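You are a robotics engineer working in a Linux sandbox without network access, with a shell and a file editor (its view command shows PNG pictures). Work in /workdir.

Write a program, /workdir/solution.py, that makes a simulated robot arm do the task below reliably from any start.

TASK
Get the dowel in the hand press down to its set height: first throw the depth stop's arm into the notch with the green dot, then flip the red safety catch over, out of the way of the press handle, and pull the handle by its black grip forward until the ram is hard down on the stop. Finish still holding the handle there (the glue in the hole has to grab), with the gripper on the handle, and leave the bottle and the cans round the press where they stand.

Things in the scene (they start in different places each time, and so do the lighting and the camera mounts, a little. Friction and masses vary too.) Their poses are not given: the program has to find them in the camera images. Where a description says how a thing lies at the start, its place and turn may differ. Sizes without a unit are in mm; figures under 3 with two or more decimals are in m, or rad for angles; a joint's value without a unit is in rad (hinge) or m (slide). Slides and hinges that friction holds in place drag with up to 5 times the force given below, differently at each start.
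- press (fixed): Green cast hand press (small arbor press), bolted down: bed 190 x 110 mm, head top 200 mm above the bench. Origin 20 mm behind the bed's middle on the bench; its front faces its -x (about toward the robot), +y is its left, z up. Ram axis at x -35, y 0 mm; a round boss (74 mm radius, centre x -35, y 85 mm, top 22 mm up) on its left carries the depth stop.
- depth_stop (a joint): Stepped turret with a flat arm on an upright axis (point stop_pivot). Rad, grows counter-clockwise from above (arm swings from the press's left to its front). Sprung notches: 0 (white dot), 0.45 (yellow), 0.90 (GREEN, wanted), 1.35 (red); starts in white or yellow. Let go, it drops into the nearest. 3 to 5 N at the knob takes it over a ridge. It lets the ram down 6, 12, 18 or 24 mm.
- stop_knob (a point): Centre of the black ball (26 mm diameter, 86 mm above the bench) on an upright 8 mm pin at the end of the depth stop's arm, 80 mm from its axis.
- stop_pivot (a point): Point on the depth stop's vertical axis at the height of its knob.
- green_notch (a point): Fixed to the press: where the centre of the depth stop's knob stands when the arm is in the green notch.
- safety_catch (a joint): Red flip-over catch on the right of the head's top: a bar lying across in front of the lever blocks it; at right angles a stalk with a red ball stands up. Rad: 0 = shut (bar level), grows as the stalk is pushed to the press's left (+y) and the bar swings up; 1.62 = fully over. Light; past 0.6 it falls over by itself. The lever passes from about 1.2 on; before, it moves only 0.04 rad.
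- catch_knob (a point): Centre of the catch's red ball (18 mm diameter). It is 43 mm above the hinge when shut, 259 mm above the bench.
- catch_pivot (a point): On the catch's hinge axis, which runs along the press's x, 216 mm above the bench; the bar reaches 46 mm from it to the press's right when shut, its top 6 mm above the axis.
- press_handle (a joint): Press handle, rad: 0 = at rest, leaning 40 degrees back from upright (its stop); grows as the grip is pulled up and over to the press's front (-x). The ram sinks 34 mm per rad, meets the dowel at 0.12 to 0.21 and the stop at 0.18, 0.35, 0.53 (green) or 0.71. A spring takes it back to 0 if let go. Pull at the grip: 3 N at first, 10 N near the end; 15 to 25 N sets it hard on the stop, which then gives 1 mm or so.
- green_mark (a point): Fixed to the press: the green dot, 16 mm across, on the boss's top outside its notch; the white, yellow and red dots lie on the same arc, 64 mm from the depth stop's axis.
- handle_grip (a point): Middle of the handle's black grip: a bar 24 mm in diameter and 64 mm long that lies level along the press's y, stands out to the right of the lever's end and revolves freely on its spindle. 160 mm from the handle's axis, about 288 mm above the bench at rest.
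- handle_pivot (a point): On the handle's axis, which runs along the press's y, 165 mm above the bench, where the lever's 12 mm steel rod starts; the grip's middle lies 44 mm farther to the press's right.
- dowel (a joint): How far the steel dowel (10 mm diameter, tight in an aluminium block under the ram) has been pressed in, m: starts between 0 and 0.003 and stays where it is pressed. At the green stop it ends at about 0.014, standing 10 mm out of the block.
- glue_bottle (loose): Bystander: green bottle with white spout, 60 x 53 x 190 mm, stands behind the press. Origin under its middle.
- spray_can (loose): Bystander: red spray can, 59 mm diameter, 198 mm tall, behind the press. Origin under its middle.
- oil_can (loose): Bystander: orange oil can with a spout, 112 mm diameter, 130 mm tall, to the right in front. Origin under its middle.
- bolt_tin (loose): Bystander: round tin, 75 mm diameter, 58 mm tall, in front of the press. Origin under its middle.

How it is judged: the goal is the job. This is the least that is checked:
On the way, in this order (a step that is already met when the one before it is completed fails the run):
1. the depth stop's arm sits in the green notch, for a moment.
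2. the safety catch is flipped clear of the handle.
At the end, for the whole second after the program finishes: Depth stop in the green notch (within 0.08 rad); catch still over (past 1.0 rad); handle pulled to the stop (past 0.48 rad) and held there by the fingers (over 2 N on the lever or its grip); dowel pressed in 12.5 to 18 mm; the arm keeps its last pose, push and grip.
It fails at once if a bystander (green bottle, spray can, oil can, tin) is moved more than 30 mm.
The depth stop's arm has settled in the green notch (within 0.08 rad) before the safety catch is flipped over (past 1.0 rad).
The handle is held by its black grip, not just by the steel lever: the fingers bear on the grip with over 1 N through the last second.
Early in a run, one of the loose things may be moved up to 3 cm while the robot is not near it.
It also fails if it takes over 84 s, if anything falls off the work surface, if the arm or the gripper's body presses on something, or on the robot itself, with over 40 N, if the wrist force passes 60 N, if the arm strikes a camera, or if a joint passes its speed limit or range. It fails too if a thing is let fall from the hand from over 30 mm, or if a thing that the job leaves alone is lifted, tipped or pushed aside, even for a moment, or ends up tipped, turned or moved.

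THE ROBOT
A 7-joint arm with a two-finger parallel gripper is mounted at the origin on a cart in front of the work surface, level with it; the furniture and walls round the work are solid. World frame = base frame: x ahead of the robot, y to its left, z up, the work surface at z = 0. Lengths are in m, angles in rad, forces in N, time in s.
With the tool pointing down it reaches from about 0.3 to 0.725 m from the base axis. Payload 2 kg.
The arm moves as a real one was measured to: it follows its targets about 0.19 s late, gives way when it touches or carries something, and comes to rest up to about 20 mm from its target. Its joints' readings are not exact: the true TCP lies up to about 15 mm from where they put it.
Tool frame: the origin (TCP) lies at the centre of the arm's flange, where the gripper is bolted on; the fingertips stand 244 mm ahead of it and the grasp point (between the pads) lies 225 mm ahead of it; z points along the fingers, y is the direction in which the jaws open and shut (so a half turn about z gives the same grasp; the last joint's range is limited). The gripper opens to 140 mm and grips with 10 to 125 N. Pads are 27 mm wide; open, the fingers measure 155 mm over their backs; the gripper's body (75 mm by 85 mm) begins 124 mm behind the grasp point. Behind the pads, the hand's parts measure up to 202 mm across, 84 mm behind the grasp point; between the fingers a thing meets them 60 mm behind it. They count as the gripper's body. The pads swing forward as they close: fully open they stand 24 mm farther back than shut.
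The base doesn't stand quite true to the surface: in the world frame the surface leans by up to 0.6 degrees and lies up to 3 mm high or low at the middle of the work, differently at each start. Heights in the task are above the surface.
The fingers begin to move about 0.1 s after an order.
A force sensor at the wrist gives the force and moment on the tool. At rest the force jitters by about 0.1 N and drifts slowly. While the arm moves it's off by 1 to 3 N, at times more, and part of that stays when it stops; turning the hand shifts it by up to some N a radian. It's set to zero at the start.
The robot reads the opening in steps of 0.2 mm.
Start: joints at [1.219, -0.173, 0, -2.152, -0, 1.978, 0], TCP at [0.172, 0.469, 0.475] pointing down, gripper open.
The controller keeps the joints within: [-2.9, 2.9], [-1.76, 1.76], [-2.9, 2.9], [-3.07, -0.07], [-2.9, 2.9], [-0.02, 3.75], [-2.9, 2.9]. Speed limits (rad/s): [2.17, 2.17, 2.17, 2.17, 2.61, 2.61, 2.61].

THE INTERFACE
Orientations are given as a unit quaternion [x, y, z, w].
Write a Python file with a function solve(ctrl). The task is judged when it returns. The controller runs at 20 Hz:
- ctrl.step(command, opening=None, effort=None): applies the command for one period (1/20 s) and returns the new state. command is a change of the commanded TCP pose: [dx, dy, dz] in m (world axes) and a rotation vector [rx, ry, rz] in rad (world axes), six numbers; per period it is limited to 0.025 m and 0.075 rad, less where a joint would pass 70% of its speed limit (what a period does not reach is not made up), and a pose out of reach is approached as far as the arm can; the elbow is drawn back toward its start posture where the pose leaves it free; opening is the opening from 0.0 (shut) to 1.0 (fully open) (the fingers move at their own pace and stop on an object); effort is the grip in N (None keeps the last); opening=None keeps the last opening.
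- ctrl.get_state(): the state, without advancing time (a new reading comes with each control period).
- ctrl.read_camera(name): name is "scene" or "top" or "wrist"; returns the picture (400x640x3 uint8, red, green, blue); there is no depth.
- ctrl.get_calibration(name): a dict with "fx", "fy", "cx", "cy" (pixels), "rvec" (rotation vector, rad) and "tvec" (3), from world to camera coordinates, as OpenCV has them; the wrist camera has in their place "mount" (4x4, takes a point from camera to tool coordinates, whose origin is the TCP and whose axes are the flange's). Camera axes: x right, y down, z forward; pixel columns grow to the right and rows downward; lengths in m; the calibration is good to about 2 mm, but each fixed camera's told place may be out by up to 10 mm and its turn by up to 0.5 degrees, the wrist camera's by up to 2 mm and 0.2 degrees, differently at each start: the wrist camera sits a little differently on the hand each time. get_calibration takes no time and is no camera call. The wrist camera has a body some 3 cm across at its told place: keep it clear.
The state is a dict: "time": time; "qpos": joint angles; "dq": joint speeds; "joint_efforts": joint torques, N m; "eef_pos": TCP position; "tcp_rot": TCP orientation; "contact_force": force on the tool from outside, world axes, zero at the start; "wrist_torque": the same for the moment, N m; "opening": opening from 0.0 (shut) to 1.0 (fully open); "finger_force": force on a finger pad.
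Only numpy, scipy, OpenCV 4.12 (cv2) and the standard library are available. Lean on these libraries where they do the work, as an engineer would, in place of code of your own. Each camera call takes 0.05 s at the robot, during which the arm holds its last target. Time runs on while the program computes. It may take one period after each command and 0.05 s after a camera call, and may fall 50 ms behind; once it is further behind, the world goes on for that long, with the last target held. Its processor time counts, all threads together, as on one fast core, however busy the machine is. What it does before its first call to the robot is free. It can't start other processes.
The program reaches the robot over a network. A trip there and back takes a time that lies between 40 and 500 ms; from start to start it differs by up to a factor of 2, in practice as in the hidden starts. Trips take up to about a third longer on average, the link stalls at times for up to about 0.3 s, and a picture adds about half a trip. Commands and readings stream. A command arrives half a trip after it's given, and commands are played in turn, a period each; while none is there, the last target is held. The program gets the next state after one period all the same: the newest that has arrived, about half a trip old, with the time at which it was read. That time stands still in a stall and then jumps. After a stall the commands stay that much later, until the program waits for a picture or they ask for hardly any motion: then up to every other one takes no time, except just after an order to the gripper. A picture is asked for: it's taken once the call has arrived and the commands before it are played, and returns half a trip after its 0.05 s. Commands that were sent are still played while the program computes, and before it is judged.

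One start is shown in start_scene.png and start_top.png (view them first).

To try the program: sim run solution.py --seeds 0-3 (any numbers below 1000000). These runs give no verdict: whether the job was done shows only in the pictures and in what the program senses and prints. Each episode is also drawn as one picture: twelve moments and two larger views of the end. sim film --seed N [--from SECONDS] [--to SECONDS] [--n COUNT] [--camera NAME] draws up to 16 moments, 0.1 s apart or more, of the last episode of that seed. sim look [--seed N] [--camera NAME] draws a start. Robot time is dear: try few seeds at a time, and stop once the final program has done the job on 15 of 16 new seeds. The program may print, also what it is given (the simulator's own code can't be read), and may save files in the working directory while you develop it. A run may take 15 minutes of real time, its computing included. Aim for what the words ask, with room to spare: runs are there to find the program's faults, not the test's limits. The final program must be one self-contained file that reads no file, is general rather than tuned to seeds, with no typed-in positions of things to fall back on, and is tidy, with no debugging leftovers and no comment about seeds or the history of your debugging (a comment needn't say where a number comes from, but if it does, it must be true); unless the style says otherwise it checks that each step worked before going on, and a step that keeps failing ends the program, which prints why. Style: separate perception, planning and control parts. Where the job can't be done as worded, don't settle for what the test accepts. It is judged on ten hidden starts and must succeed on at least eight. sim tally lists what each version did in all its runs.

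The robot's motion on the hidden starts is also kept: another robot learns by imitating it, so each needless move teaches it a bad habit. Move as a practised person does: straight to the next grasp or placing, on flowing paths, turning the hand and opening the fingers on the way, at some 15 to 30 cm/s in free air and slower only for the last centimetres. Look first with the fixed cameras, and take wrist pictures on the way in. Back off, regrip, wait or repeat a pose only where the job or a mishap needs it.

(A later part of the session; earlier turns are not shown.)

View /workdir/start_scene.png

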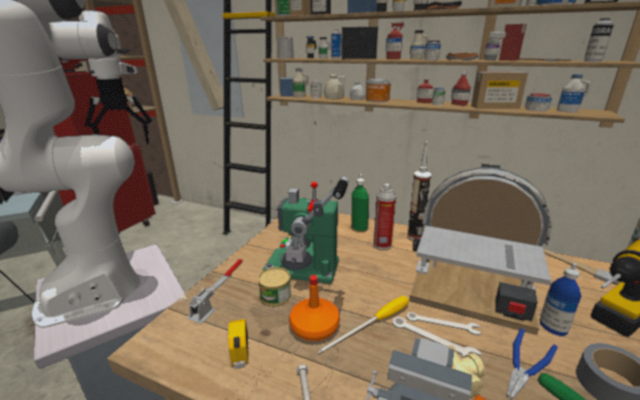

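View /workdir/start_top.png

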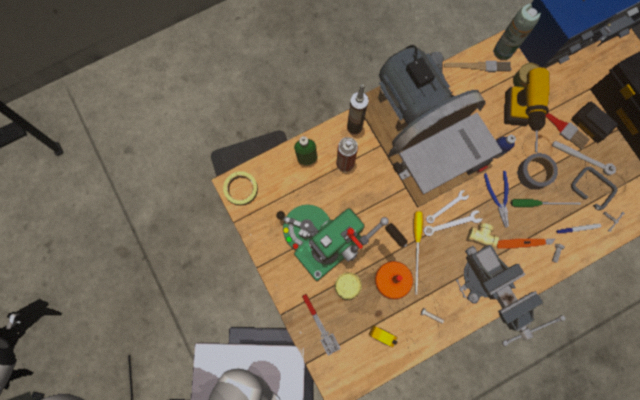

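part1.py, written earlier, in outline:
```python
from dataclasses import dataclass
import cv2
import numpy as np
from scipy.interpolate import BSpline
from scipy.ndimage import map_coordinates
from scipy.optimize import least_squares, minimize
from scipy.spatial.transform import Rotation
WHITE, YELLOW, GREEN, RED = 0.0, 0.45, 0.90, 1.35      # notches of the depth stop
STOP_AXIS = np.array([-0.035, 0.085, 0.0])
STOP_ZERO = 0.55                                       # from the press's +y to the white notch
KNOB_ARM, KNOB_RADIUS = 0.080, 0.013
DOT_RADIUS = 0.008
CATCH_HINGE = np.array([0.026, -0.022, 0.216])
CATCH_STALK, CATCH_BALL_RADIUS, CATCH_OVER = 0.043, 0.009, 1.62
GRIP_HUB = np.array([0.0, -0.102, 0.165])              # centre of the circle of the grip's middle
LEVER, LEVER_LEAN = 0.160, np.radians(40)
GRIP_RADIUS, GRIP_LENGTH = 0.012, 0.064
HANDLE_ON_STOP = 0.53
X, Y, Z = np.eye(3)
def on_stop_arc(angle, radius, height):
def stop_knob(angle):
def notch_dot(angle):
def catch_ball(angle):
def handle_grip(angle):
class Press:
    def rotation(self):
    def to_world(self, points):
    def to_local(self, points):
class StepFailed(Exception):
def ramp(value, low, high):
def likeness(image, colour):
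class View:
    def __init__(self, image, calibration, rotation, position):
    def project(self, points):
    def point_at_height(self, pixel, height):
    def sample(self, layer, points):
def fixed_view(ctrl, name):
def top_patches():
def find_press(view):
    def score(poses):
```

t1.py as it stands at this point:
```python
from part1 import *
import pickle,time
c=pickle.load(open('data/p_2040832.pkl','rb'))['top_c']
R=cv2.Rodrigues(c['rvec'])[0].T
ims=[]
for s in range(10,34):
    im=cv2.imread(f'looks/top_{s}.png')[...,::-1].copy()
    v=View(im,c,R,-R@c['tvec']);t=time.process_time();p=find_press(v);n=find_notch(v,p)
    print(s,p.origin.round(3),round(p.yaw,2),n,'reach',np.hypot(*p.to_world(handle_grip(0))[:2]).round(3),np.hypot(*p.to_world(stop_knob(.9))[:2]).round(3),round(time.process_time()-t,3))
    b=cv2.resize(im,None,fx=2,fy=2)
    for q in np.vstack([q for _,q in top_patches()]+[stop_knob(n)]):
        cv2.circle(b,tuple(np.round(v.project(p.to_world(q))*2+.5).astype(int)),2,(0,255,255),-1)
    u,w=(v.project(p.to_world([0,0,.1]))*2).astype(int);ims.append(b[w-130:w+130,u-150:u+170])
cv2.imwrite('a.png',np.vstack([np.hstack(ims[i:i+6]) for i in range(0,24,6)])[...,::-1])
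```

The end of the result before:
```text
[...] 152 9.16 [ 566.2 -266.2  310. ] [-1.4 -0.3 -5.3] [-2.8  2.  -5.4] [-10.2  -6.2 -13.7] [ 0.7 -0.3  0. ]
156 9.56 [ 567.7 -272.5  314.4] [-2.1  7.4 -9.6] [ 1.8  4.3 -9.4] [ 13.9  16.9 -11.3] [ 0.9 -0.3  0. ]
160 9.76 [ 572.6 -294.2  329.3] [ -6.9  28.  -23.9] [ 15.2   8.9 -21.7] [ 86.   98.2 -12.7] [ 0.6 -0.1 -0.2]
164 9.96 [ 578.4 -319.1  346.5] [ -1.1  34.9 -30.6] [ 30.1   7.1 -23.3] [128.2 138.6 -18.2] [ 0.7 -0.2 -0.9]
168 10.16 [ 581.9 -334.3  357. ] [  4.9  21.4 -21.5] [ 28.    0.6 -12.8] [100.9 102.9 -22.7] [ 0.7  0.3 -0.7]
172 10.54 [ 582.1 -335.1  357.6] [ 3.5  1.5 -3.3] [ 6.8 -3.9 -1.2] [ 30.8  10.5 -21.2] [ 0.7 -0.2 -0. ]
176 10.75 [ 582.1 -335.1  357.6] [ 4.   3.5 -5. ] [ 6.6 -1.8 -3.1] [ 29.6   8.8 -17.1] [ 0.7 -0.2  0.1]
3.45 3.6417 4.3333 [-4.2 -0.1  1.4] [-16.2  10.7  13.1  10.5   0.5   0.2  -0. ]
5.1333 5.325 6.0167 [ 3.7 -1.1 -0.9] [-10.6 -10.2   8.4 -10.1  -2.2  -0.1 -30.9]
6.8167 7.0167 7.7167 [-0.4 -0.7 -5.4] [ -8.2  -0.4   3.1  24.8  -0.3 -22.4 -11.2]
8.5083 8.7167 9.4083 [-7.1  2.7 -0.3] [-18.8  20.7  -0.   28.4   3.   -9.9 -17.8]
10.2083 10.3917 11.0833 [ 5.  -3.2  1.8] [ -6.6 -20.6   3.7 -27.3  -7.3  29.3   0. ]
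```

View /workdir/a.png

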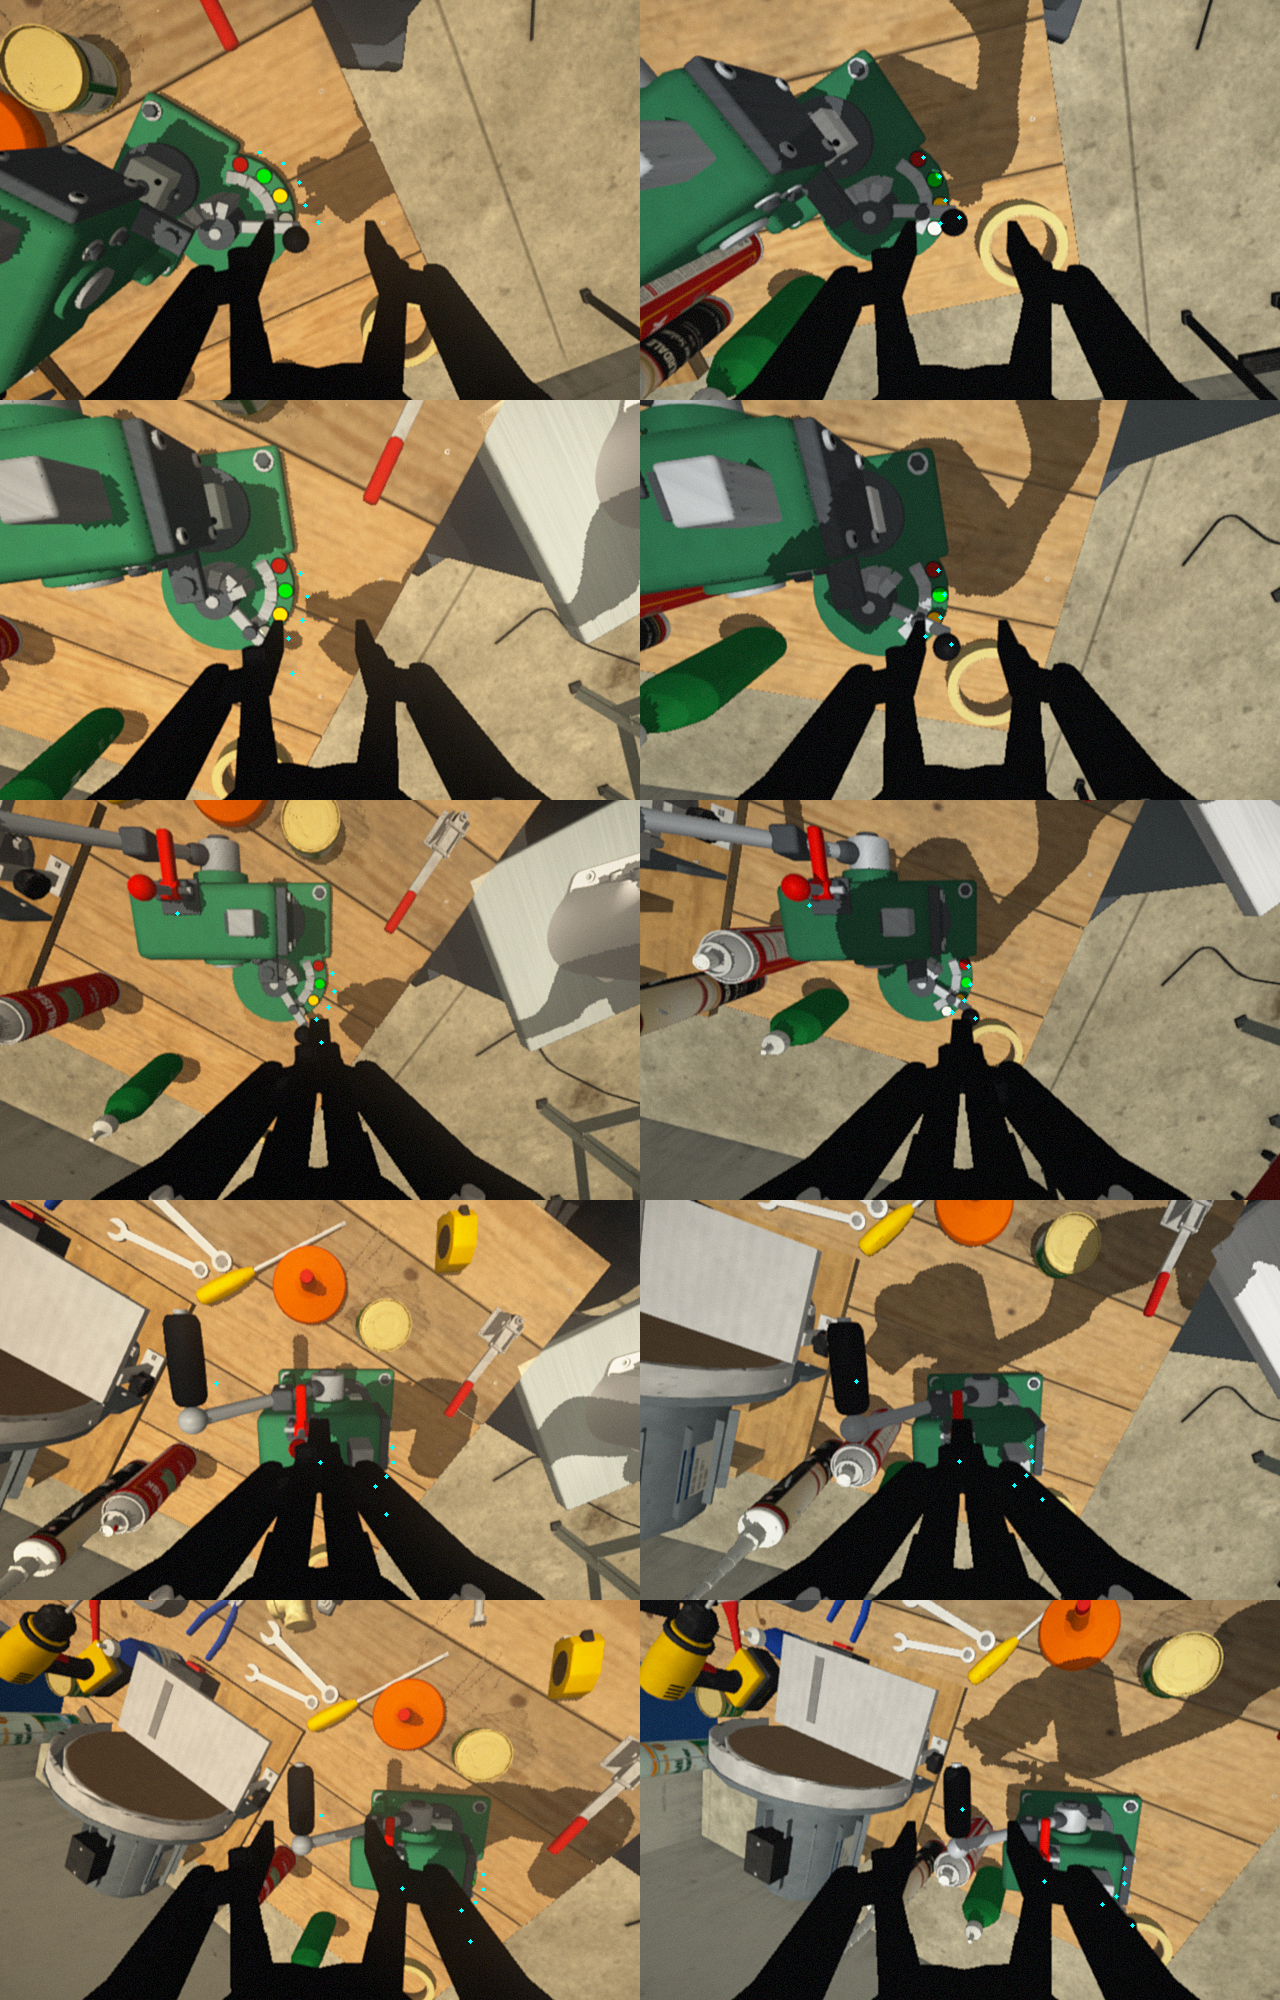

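```bash
cd /workdir; for s in 0 1 2 3 $(seq 34 99); do p=$(sim look --seed $s --camera top | awk '{print $2}'); cp $p looks/top_$s.png; done
cat > t3.py <<'E'
from part1 import *
import pickle,time,glob,io,contextlib
c=pickle.load(open('data/p_2040832.pkl','rb'))['top_c']
R=cv2.Rodrigues(c['rvec'])[0].T
res=[]
for f in glob.glob('looks/top_*'):
    s=int(f[10:-4]);im=cv2.imread(f)[...,::-1].copy()
    o=io.StringIO()
    with contextlib.redirect_stdout(o):
        v=View(im,c,R,-R@c['tvec']);p=find_press(v);n=find_notch(v,p)
    r,g,b=cv2.split(im.astype(np.float32)+4)
    m=((g/r>1.4)&(b/g<.55)).astype(np.uint8);m=cv2.morphologyEx(m,cv2.MORPH_OPEN,np.ones((3,3)))
    _,_,st,ce=cv2.connectedComponentsWithStats(m)
    B=[(a[4],p.to_local(v.point_at_height(q,.07))) for a,q in zip(st[1:],ce[1:])]
    B=[x for x in B if np.linalg.norm(x[1][:2]-STOP_AXIS[:2])>.1 and .13<np.linalg.norm(x[1][:2])<.4]
    a,q=max(B,key=lambda x:x[0])
    u,w=(v.project(p.to_world([0,0.06,.1]))).astype(int)
    t=cv2.resize(im[w-70:w+60,u-70:u+80],None,fx=3,fy=3);cv2.putText(t,str(s),(5,25),0,1,(255,255,255),2)
    res.append((np.linalg.norm((q-stop_knob(n))[:2]).round(3),s,n,a,q[:2].round(3),p.origin[:2].round(2),round(p.yaw,2),' '.join(x[:5] for x in o.getvalue().split()),t))
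res.sort(key=lambda x:x[0])
for r in res:print(*r[:-1])
cv2.imwrite('a.png',np.vstack([np.hstack([r[-1] for r in res[i:i+4]]) for i in range(0,12,4)])[...,::-1])
E
python3 t3.py
```

View /workdir/a.png

```text
Traceback (most recent call last):
  File "/workdir/t3.py", line 16, in <module>
    a,q=max(B,key=lambda x:x[0])
        ~~~^^^^^^^^^^^^^^^^^^^^^
ValueError: max() iterable argument is empty
```

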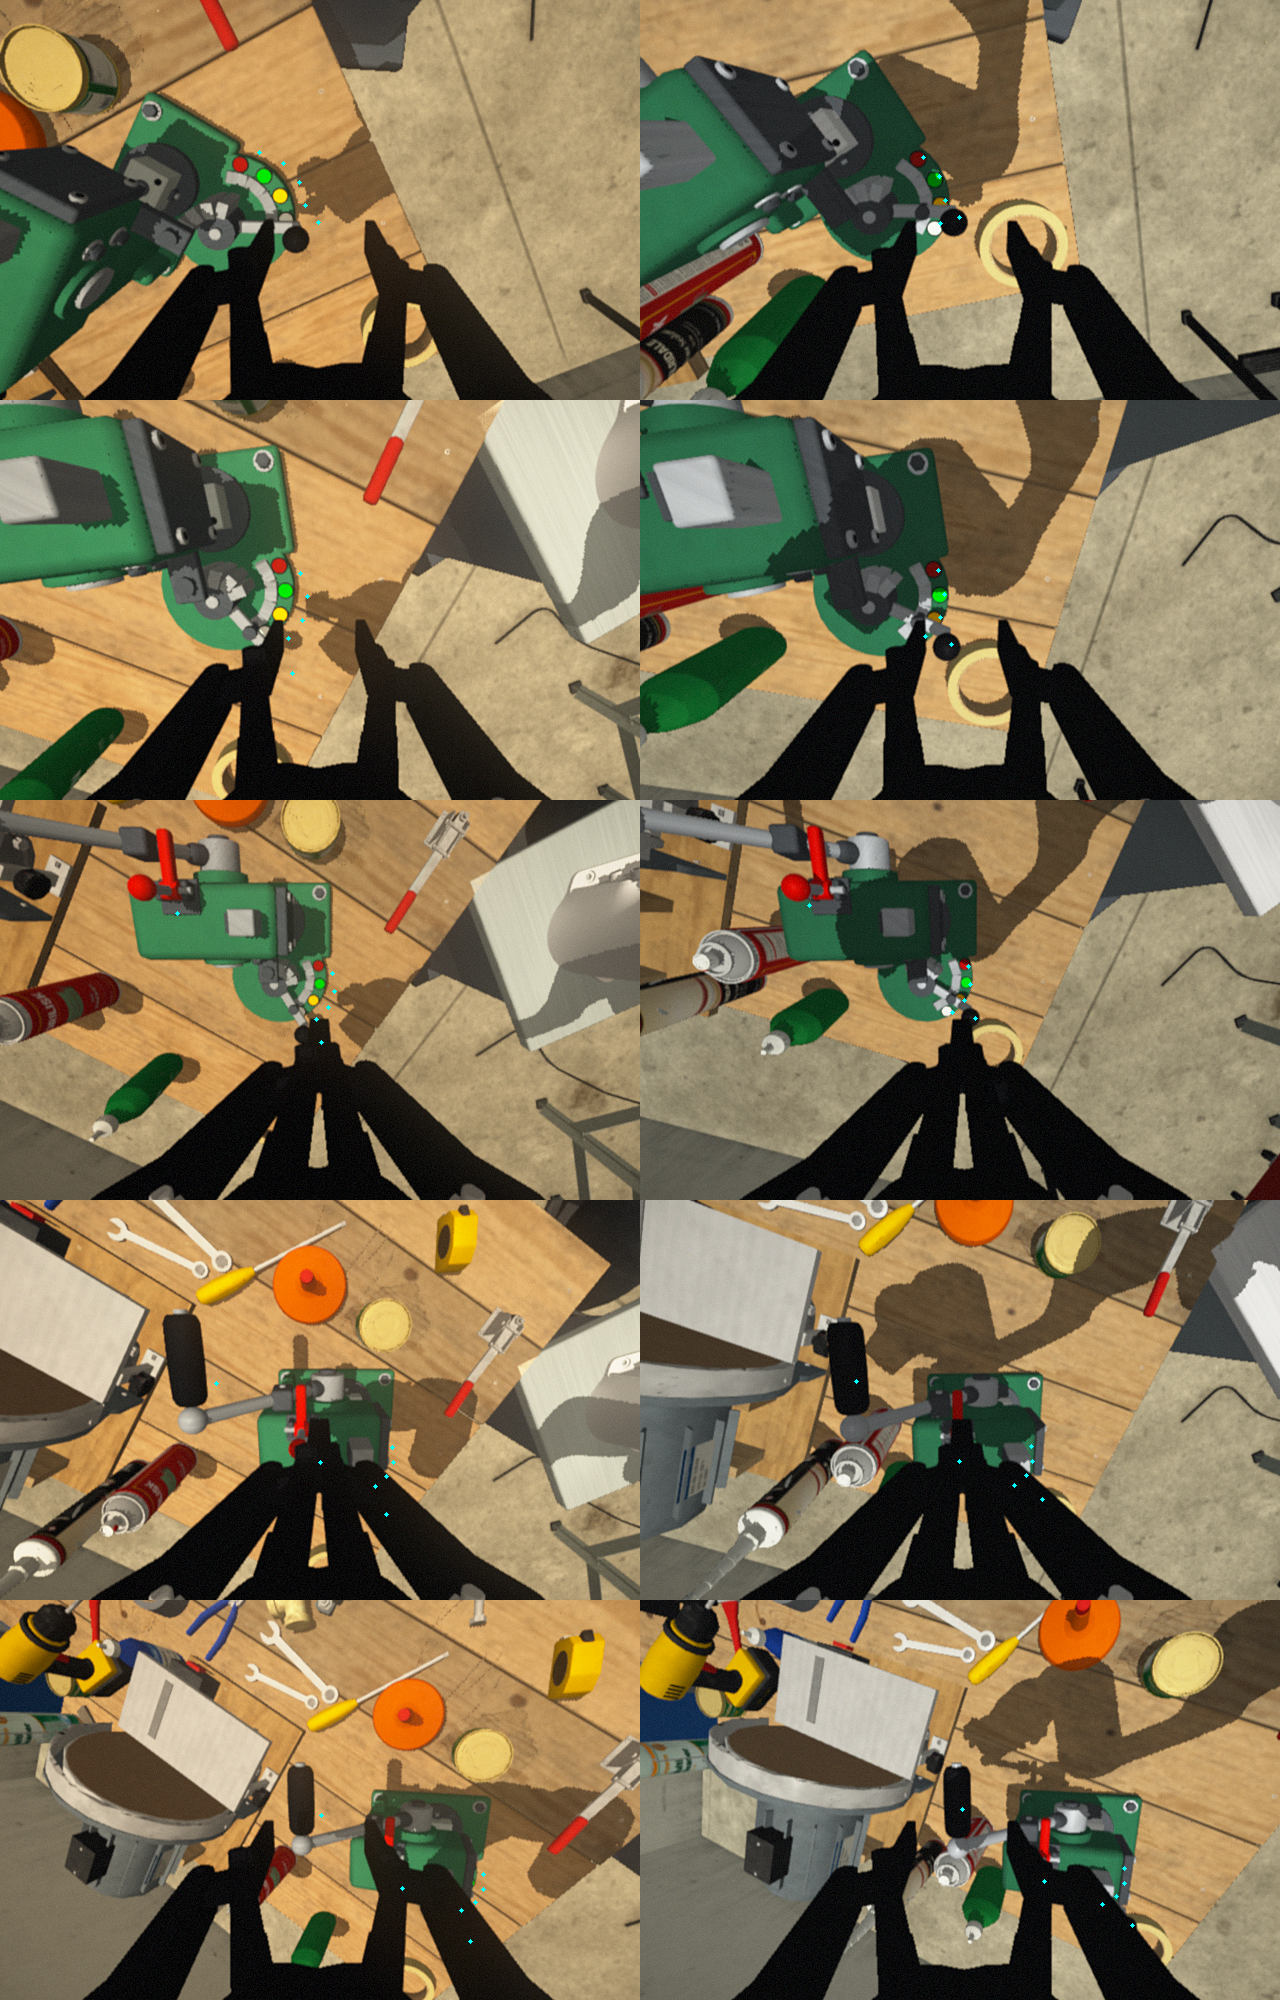

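```bash
cd /workdir; python3 - <<'E'
s=open('t3.py').read()
s=s.replace("m=((g/r>1.4)&(b/g<.55)).astype(np.uint8);m=","""m=((g/r>1.25)&(b/g<.8)).astype(np.uint8)
    import itertools
    for pts in (list(itertools.product((-.123,.083),(-.063,.063),(0,.025))),list(itertools.product((-.07,.08),(-.05,.05),(0,.2))),[on_stop_arc(a,.082,z) for a in np.arange(0,6.3,.3) for z in (0,.022)]):
        cv2.fillConvexPoly(m,cv2.convexHull(np.round(v.project(p.to_world(pts))).astype(np.int32)),0)
    m=""").replace("    a,q=max","    if not B:print('none',s);continue\n    a,q=max")
open('t3.py','w').write(s)
E
python3 t3.py
```

View /workdir/a.png

```text
0.065 2 0.0 372 [-0.098  0.215] [ 0.56 -0.32] -1.24 topsc 0.900 notch 0.869 0.0 0.941
0.067 70 0.45 261 [-0.109  0.195] [ 0.59 -0.27] -0.82 topsc 0.842 notch 0.0 0.749 0.411
0.076 48 0.45 372 [-0.103  0.204] [ 0.58 -0.26] -0.84 topsc 0.917 notch 2.394 0.801 0.323
0.076 87 0.45 351 [-0.08   0.201] [ 0.54 -0.23] -1.39 topsc 0.870 notch 3.991 0.927 0.140
0.078 39 0.45 362 [-0.08   0.203] [ 0.57 -0.29] -1.09 topsc 0.903 notch 0.0 0.880 0.305
0.087 12 0.45 307 [-0.078  0.211] [ 0.56 -0.29] -1.13 topsc 0.893 notch 2.016 0.856 0.184
0.087 52 0.45 277 [-0.081  0.213] [ 0.51 -0.29] -1.14 topsc 0.904 notch 5.230 0.904 0.230
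0.103 92 0.0 270 [0.013 0.203] [ 0.55 -0.22] -1.11 topsc 0.886 notch 0.833 0.0 0.953
0.104 11 0.0 344 [0.005 0.217] [ 0.51 -0.28] -0.77 topsc 0.874 notch 0.821 0.0 0.940
0.109 96 0.0 285 [-0.013  0.242] [ 0.45 -0.28] -1.19 topsc 0.876 notch 0.794 0.0 0.939
0.11 50 0.45 294 [-0.114  0.237] [ 0.46 -0.31] -1.35 topsc 0.894 notch 1.158 0.901 0.160
0.114 29 0.0 309 [0.028 0.198] [ 0.51 -0.25] -0.88 topsc 0.914 notch 0.896 0.0 0.926
0.115 28 0.0 414 [0.004 0.235] [ 0.55 -0.23] -0.66 topsc 0.884 notch 0.841 9.115 0.936
0.121 89 0.45 290 [-0.034  0.228] [ 0.52 -0.25] -1.12 topsc 0.909 notch 0.0 0.913 0.263
0.122 54 0.0 187 [0.028 0.216] [ 0.55 -0.24] -0.82 topsc 0.797 notch 0.299 0.0 0.928
0.123 73 0.45 331 [-0.035  0.231] [ 0.52 -0.26] -0.94 topsc 0.913 notch 0.0 0.858 0.110
0.129 99 0.0 328 [0.037 0.213] [ 0.49 -0.25] -0.77 topsc 0.913 notch 0.869 1.446 0.929
0.13 98 0.0 228 [0.046 0.196] [ 0.52 -0.19] -1.08 topsc 0.820 notch 0.771 0.0 0.939
0.14 97 0.0 361 [-0.044  0.289] [ 0.45 -0.25] -1.25 topsc 0.885 notch 0.755 0.0 0.892
0.143 42 0.0 184 [0.029 0.25 ] [ 0.5  -0.28] -0.72 topsc 0.824 notch 0.511 0.0 0.901
0.143 25 0.0 242 [0.009 0.268] [ 0.49 -0.32] -0.8 topsc 0.756 notch 0.575 0.0 0.800
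0.145 61 0.0 347 [-0.036  0.292] [ 0.48 -0.34] -0.8 topsc 0.905 notch 0.915 0.0 0.922
0.147 90 0.45 354 [0.021 0.208] [ 0.49 -0.18] -1.01 topsc 0.695 notch 0.0 0.469 0.123
0.147 69 0.0 226 [0.06  0.207] [ 0.52 -0.23] -0.91 topsc 0.890 notch 0.740 0.0 0.933
0.149 79 0.45 130 [0.038 0.176] [ 0.51 -0.2 ] -0.89 topsc 0.701 notch 0.0 0.626 0.384
0.15 31 0.0 393 [0.066 0.199] [ 0.57 -0.21] -1.02 topsc 0.901 notch 0.809 0.0 0.955
0.15 80 0.0 369 [0.069 0.19 ] [ 0.49 -0.24] -0.8 topsc 0.892 notch 0.809 0.0 0.927
0.151 3 0.0 300 [0.072 0.178] [ 0.51 -0.18] -1.01 topsc 0.903 notch 0.902 0.0 0.905
0.154 60 0.45 230 [0.024 0.216] [ 0.51 -0.25] -0.94 topsc 0.915 notch 0.0 0.671 0.315
0.154 66 0.45 259 [0.004 0.24 ] [ 0.51 -0.29] -0.77 topsc 0.790 notch 0.0 0.906 0.089
0.155 44 0.45 327 [0.023 0.22 ] [ 0.49 -0.24] -1.0 topsc 0.920 notch 0.0 0.915 0.267
0.158 23 0.0 319 [0.08  0.144] [ 0.57 -0.17] -1.06 topsc 0.838 notch 0.893 0.0 0.742
0.158 67 0.0 329 [0.078 0.182] [ 0.51 -0.23] -0.82 topsc 0.882 notch 0.803 0.0 0.890
0.16 47 0.45 334 [0.054 0.163] [ 0.54 -0.2 ] -0.98 topsc 0.904 notch 0.0 0.899 0.258
0.161 81 0.45 279 [0.056 0.157] [ 0.54 -0.22] -0.91 topsc 0.855 notch 0.0 0.751 0.130
0.163 40 0.45 378 [0.049 0.19 ] [ 0.51 -0.28] -1.03 topsc 0.872 notch 0.0 0.717 0.326
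0.164 34 0.0 178 [0.051 0.256] [ 0.46 -0.28] -0.84 topsc 0.780 notch 0.014 0.0 0.939
0.166 86 0.0 311 [0.089 0.14 ] [ 0.58 -0.2 ] -0.62 topsc 0.788 notch 0.803 0.0 0.828
0.167 46 0.45 382 [0.046 0.205] [ 0.55 -0.27] -0.71 topsc 0.892 notch 0.0 0.874 0.250
0.168 56 0.45 348 [0.002 0.259] [ 0.53 -0.29] -0.68 topsc 0.893 notch 0.0 0.887 0.180
0.168 76 0.45 367 [0.026 0.237] [ 0.53 -0.23] -0.99 topsc 0.881 notch 0.0 0.877 0.241
0.168 64 0.45 240 [-0.002  0.263] [ 0.4  -0.21] -1.36 topsc 0.882 notch 0.0 0.822 0.012
0.169 43 0.45 335 [0.041 0.219] [ 0.5 -0.2] -0.98 topsc 0.890 notch 0.0 0.904 0.044
0.171 14 0.45 330 [0.043 0.219] [ 0.51 -0.23] -1.01 topsc 0.916 notch 0.0 0.778 0.511
0.174 24 0.0 399 [0.005 0.307] [ 0.46 -0.23] -1.17 topsc 0.896 notch 0.709 9.392 0.898
0.18 21 0.0 186 [0.103 0.172] [ 0.52 -0.23] -0.5 topsc 0.834 notch 0.526 0.0 0.951
0.182 22 0.45 347 [0.08  0.123] [ 0.55 -0.21] -0.48 topsc 0.902 notch 0.0 0.878 0.084
0.183 41 0.45 12 [0.069 0.193] [ 0.53 -0.22] -0.53 topsc 0.798 notch 0.0 0.653 0.0
0.184 65 0.45 286 [0.077 0.17 ] [ 0.51 -0.2 ] -0.87 topsc 0.870 notch 0.0 0.920 0.129
0.184 77 0.45 334 [0.049 0.232] [ 0.51 -0.24] -1.07 topsc 0.889 notch 0.0 0.914 0.045
0.188 93 0.45 200 [0.055 0.232] [ 0.5 -0.3] -0.58 topsc 0.819 notch 0.0 0.218 0.200
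0.188 27 0.45 296 [0.006 0.282] [ 0.42 -0.22] -1.11 topsc 0.893 notch 0.0 0.920 0.0
0.19 74 0.45 349 [0.07  0.209] [ 0.51 -0.25] -0.92 topsc 0.875 notch 0.0 0.871 0.216
0.193 26 0.45 322 [0.085 0.174] [ 0.51 -0.23] -0.75 topsc 0.864 notch 0.0 0.812 0.141
0.196 51 0.45 341 [0.047 0.255] [ 0.47 -0.25] -0.92 topsc 0.820 notch 0.0 0.901 0.085
0.197 78 0.0 296 [0.12  0.139] [ 0.51 -0.24] -0.45 topsc 0.885 notch 0.920 0.0 0.893
0.197 17 0.0 217 [0.097 0.247] [ 0.49 -0.22] -0.89 topsc 0.817 notch 0.622 0.000 0.798
0.198 36 0.45 231 [0.094 0.15 ] [ 0.5  -0.22] -0.56 topsc 0.848 notch 0.0 0.645 0.142
0.199 16 0.45 348 [0.06  0.242] [ 0.47 -0.2 ] -1.01 topsc 0.914 notch 0.0 0.856 0.124
0.199 10 0.45 287 [0.094 0.157] [ 0.51 -0.17] -0.62 topsc 0.843 notch 0.0 0.640 0.149
0.201 88 0.45 285 [0.087 0.196] [ 0.51 -0.24] -0.76 topsc 0.898 notch 0.0 0.901 0.102
0.202 13 0.0 288 [0.079 0.282] [ 0.46 -0.25] -0.99 topsc 0.882 notch 0.751 0.0 0.899
0.202 33 0.45 335 [0.099 0.145] [ 0.48 -0.24] -0.68 topsc 0.906 notch 0.0 0.906 0.082
0.203 53 0.0 374 [0.106 0.24 ] [ 0.46 -0.29] -0.63 topsc 0.911 notch 0.911 4.145 0.931
0.204 59 0.0 303 [0.123 0.195] [ 0.49 -0.22] -0.36 topsc 0.894 notch 0.794 0.0 0.935
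0.204 20 0.45 326 [0.066 0.244] [ 0.43 -0.19] -1.07 topsc 0.799 notch 8.228 0.960 0.009
0.204 63 0.0 276 [0.096 0.263] [ 0.48 -0.29] -0.58 topsc 0.874 notch 0.724 7.105 0.947
0.208 19 0.0 352 [0.128 0.185] [ 0.53 -0.24] -0.39 topsc 0.894 notch 0.704 0.0 0.936
0.209 94 0.0 335 [0.132 0.146] [ 0.51 -0.21] -0.56 topsc 0.904 notch 0.914 0.0 0.920
0.209 95 0.45 374 [0.107 0.12 ] [ 0.58 -0.19] -0.5 topsc 0.775 notch 0.0 0.909 0.226
0.212 35 0.0 185 [0.135 0.152] [ 0.49 -0.17] -0.64 topsc 0.764 notch 0.416 0.0 0.860
0.216 83 0.45 157 [0.048 0.283] [ 0.48 -0.35] -0.74 topsc 0.818 notch 0.0 0.186 0.059
0.217 57 0.45 366 [0.075 0.252] [ 0.44 -0.22] -1.07 topsc 0.908 notch 0.0 0.787 0.247
0.218 85 0.45 275 [0.114 0.155] [ 0.53 -0.18] -0.66 topsc 0.859 notch 0.0 0.865 0.186
0.219 15 0.45 196 [0.11 0.18] [ 0.51 -0.19] -0.89 topsc 0.755 notch 0.0 0.282 0.237
0.222 0 0.45 364 [0.12  0.124] [ 0.56 -0.22] -0.7 topsc 0.893 notch 0.0 0.872 0.448
0.222 32 0.45 355 [0.118 0.101] [ 0.56 -0.18] -0.34 topsc 0.869 notch 0.0 0.919 0.137
0.225 91 0.0 289 [0.127 0.25 ] [ 0.45 -0.2 ] -0.82 topsc 0.764 notch 0.908 0.0 0.921
0.228 55 0.45 264 [0.126 0.132] [ 0.5 -0.2] -0.26 topsc 0.867 notch 8.915 0.910 0.062
0.228 68 0.0 362 [0.106 0.288] [ 0.41 -0.24] -0.85 topsc 0.861 notch 0.706 1.075 0.878
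0.234 49 0.45 290 [0.115 0.214] [ 0.48 -0.29] -0.63 topsc 0.875 notch 1.827 0.868 0.078
0.238 84 0.45 346 [0.12  0.212] [ 0.45 -0.18] -0.84 topsc 0.795 notch 0.0 0.676 0.065
0.245 38 0.45 219 [0.125 0.219] [ 0.46 -0.17] -0.91 topsc 0.856 notch 0.0 0.840 0.094
0.246 82 0.0 330 [0.167 0.189] [ 0.47 -0.15] -0.88 topsc 0.862 notch 0.902 0.0 0.896
0.254 72 0.45 350 [0.136 0.041] [ 0.61 -0.19] -0.9 topsc 0.821 notch 0.0 0.861 0.378
0.255 58 0.45 282 [0.077 0.309] [ 0.41 -0.17] -1.11 topsc 0.713 notch 0.0 0.727 0.026
0.256 30 0.0 368 [0.175 0.198] [ 0.46 -0.18] -0.81 topsc 0.868 notch 0.861 6.328 0.909
0.257 75 0.45 262 [0.119 0.258] [ 0.4  -0.16] -0.8 topsc 0.892 notch 0.0 0.850 0.003
0.258 1 0.0 286 [0.162 0.251] [ 0.47 -0.25] -0.51 topsc 0.887 notch 0.877 4.046 0.879
0.259 71 0.0 125 [0.176 0.209] [ 0.47 -0.16] -0.98 topsc 0.636 notch 0.386 0.0 0.914
0.262 45 0.45 386 [0.158 0.099] [ 0.52 -0.19] -0.27 topsc 0.886 notch 1.362 0.886 0.319
0.264 37 0.0 368 [0.164 0.262] [ 0.4  -0.18] -0.95 topsc 0.880 notch 0.895 0.0 0.940
0.279 18 0.0 360 [0.201 0.173] [ 0.44 -0.19] -0.79 topsc 0.913 notch 0.854 0.0 0.951
0.303 62 0.45 371 [0.2  0.12] [ 0.47 -0.18] -0.59 topsc 0.893 notch 0.0 0.912 0.149
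```

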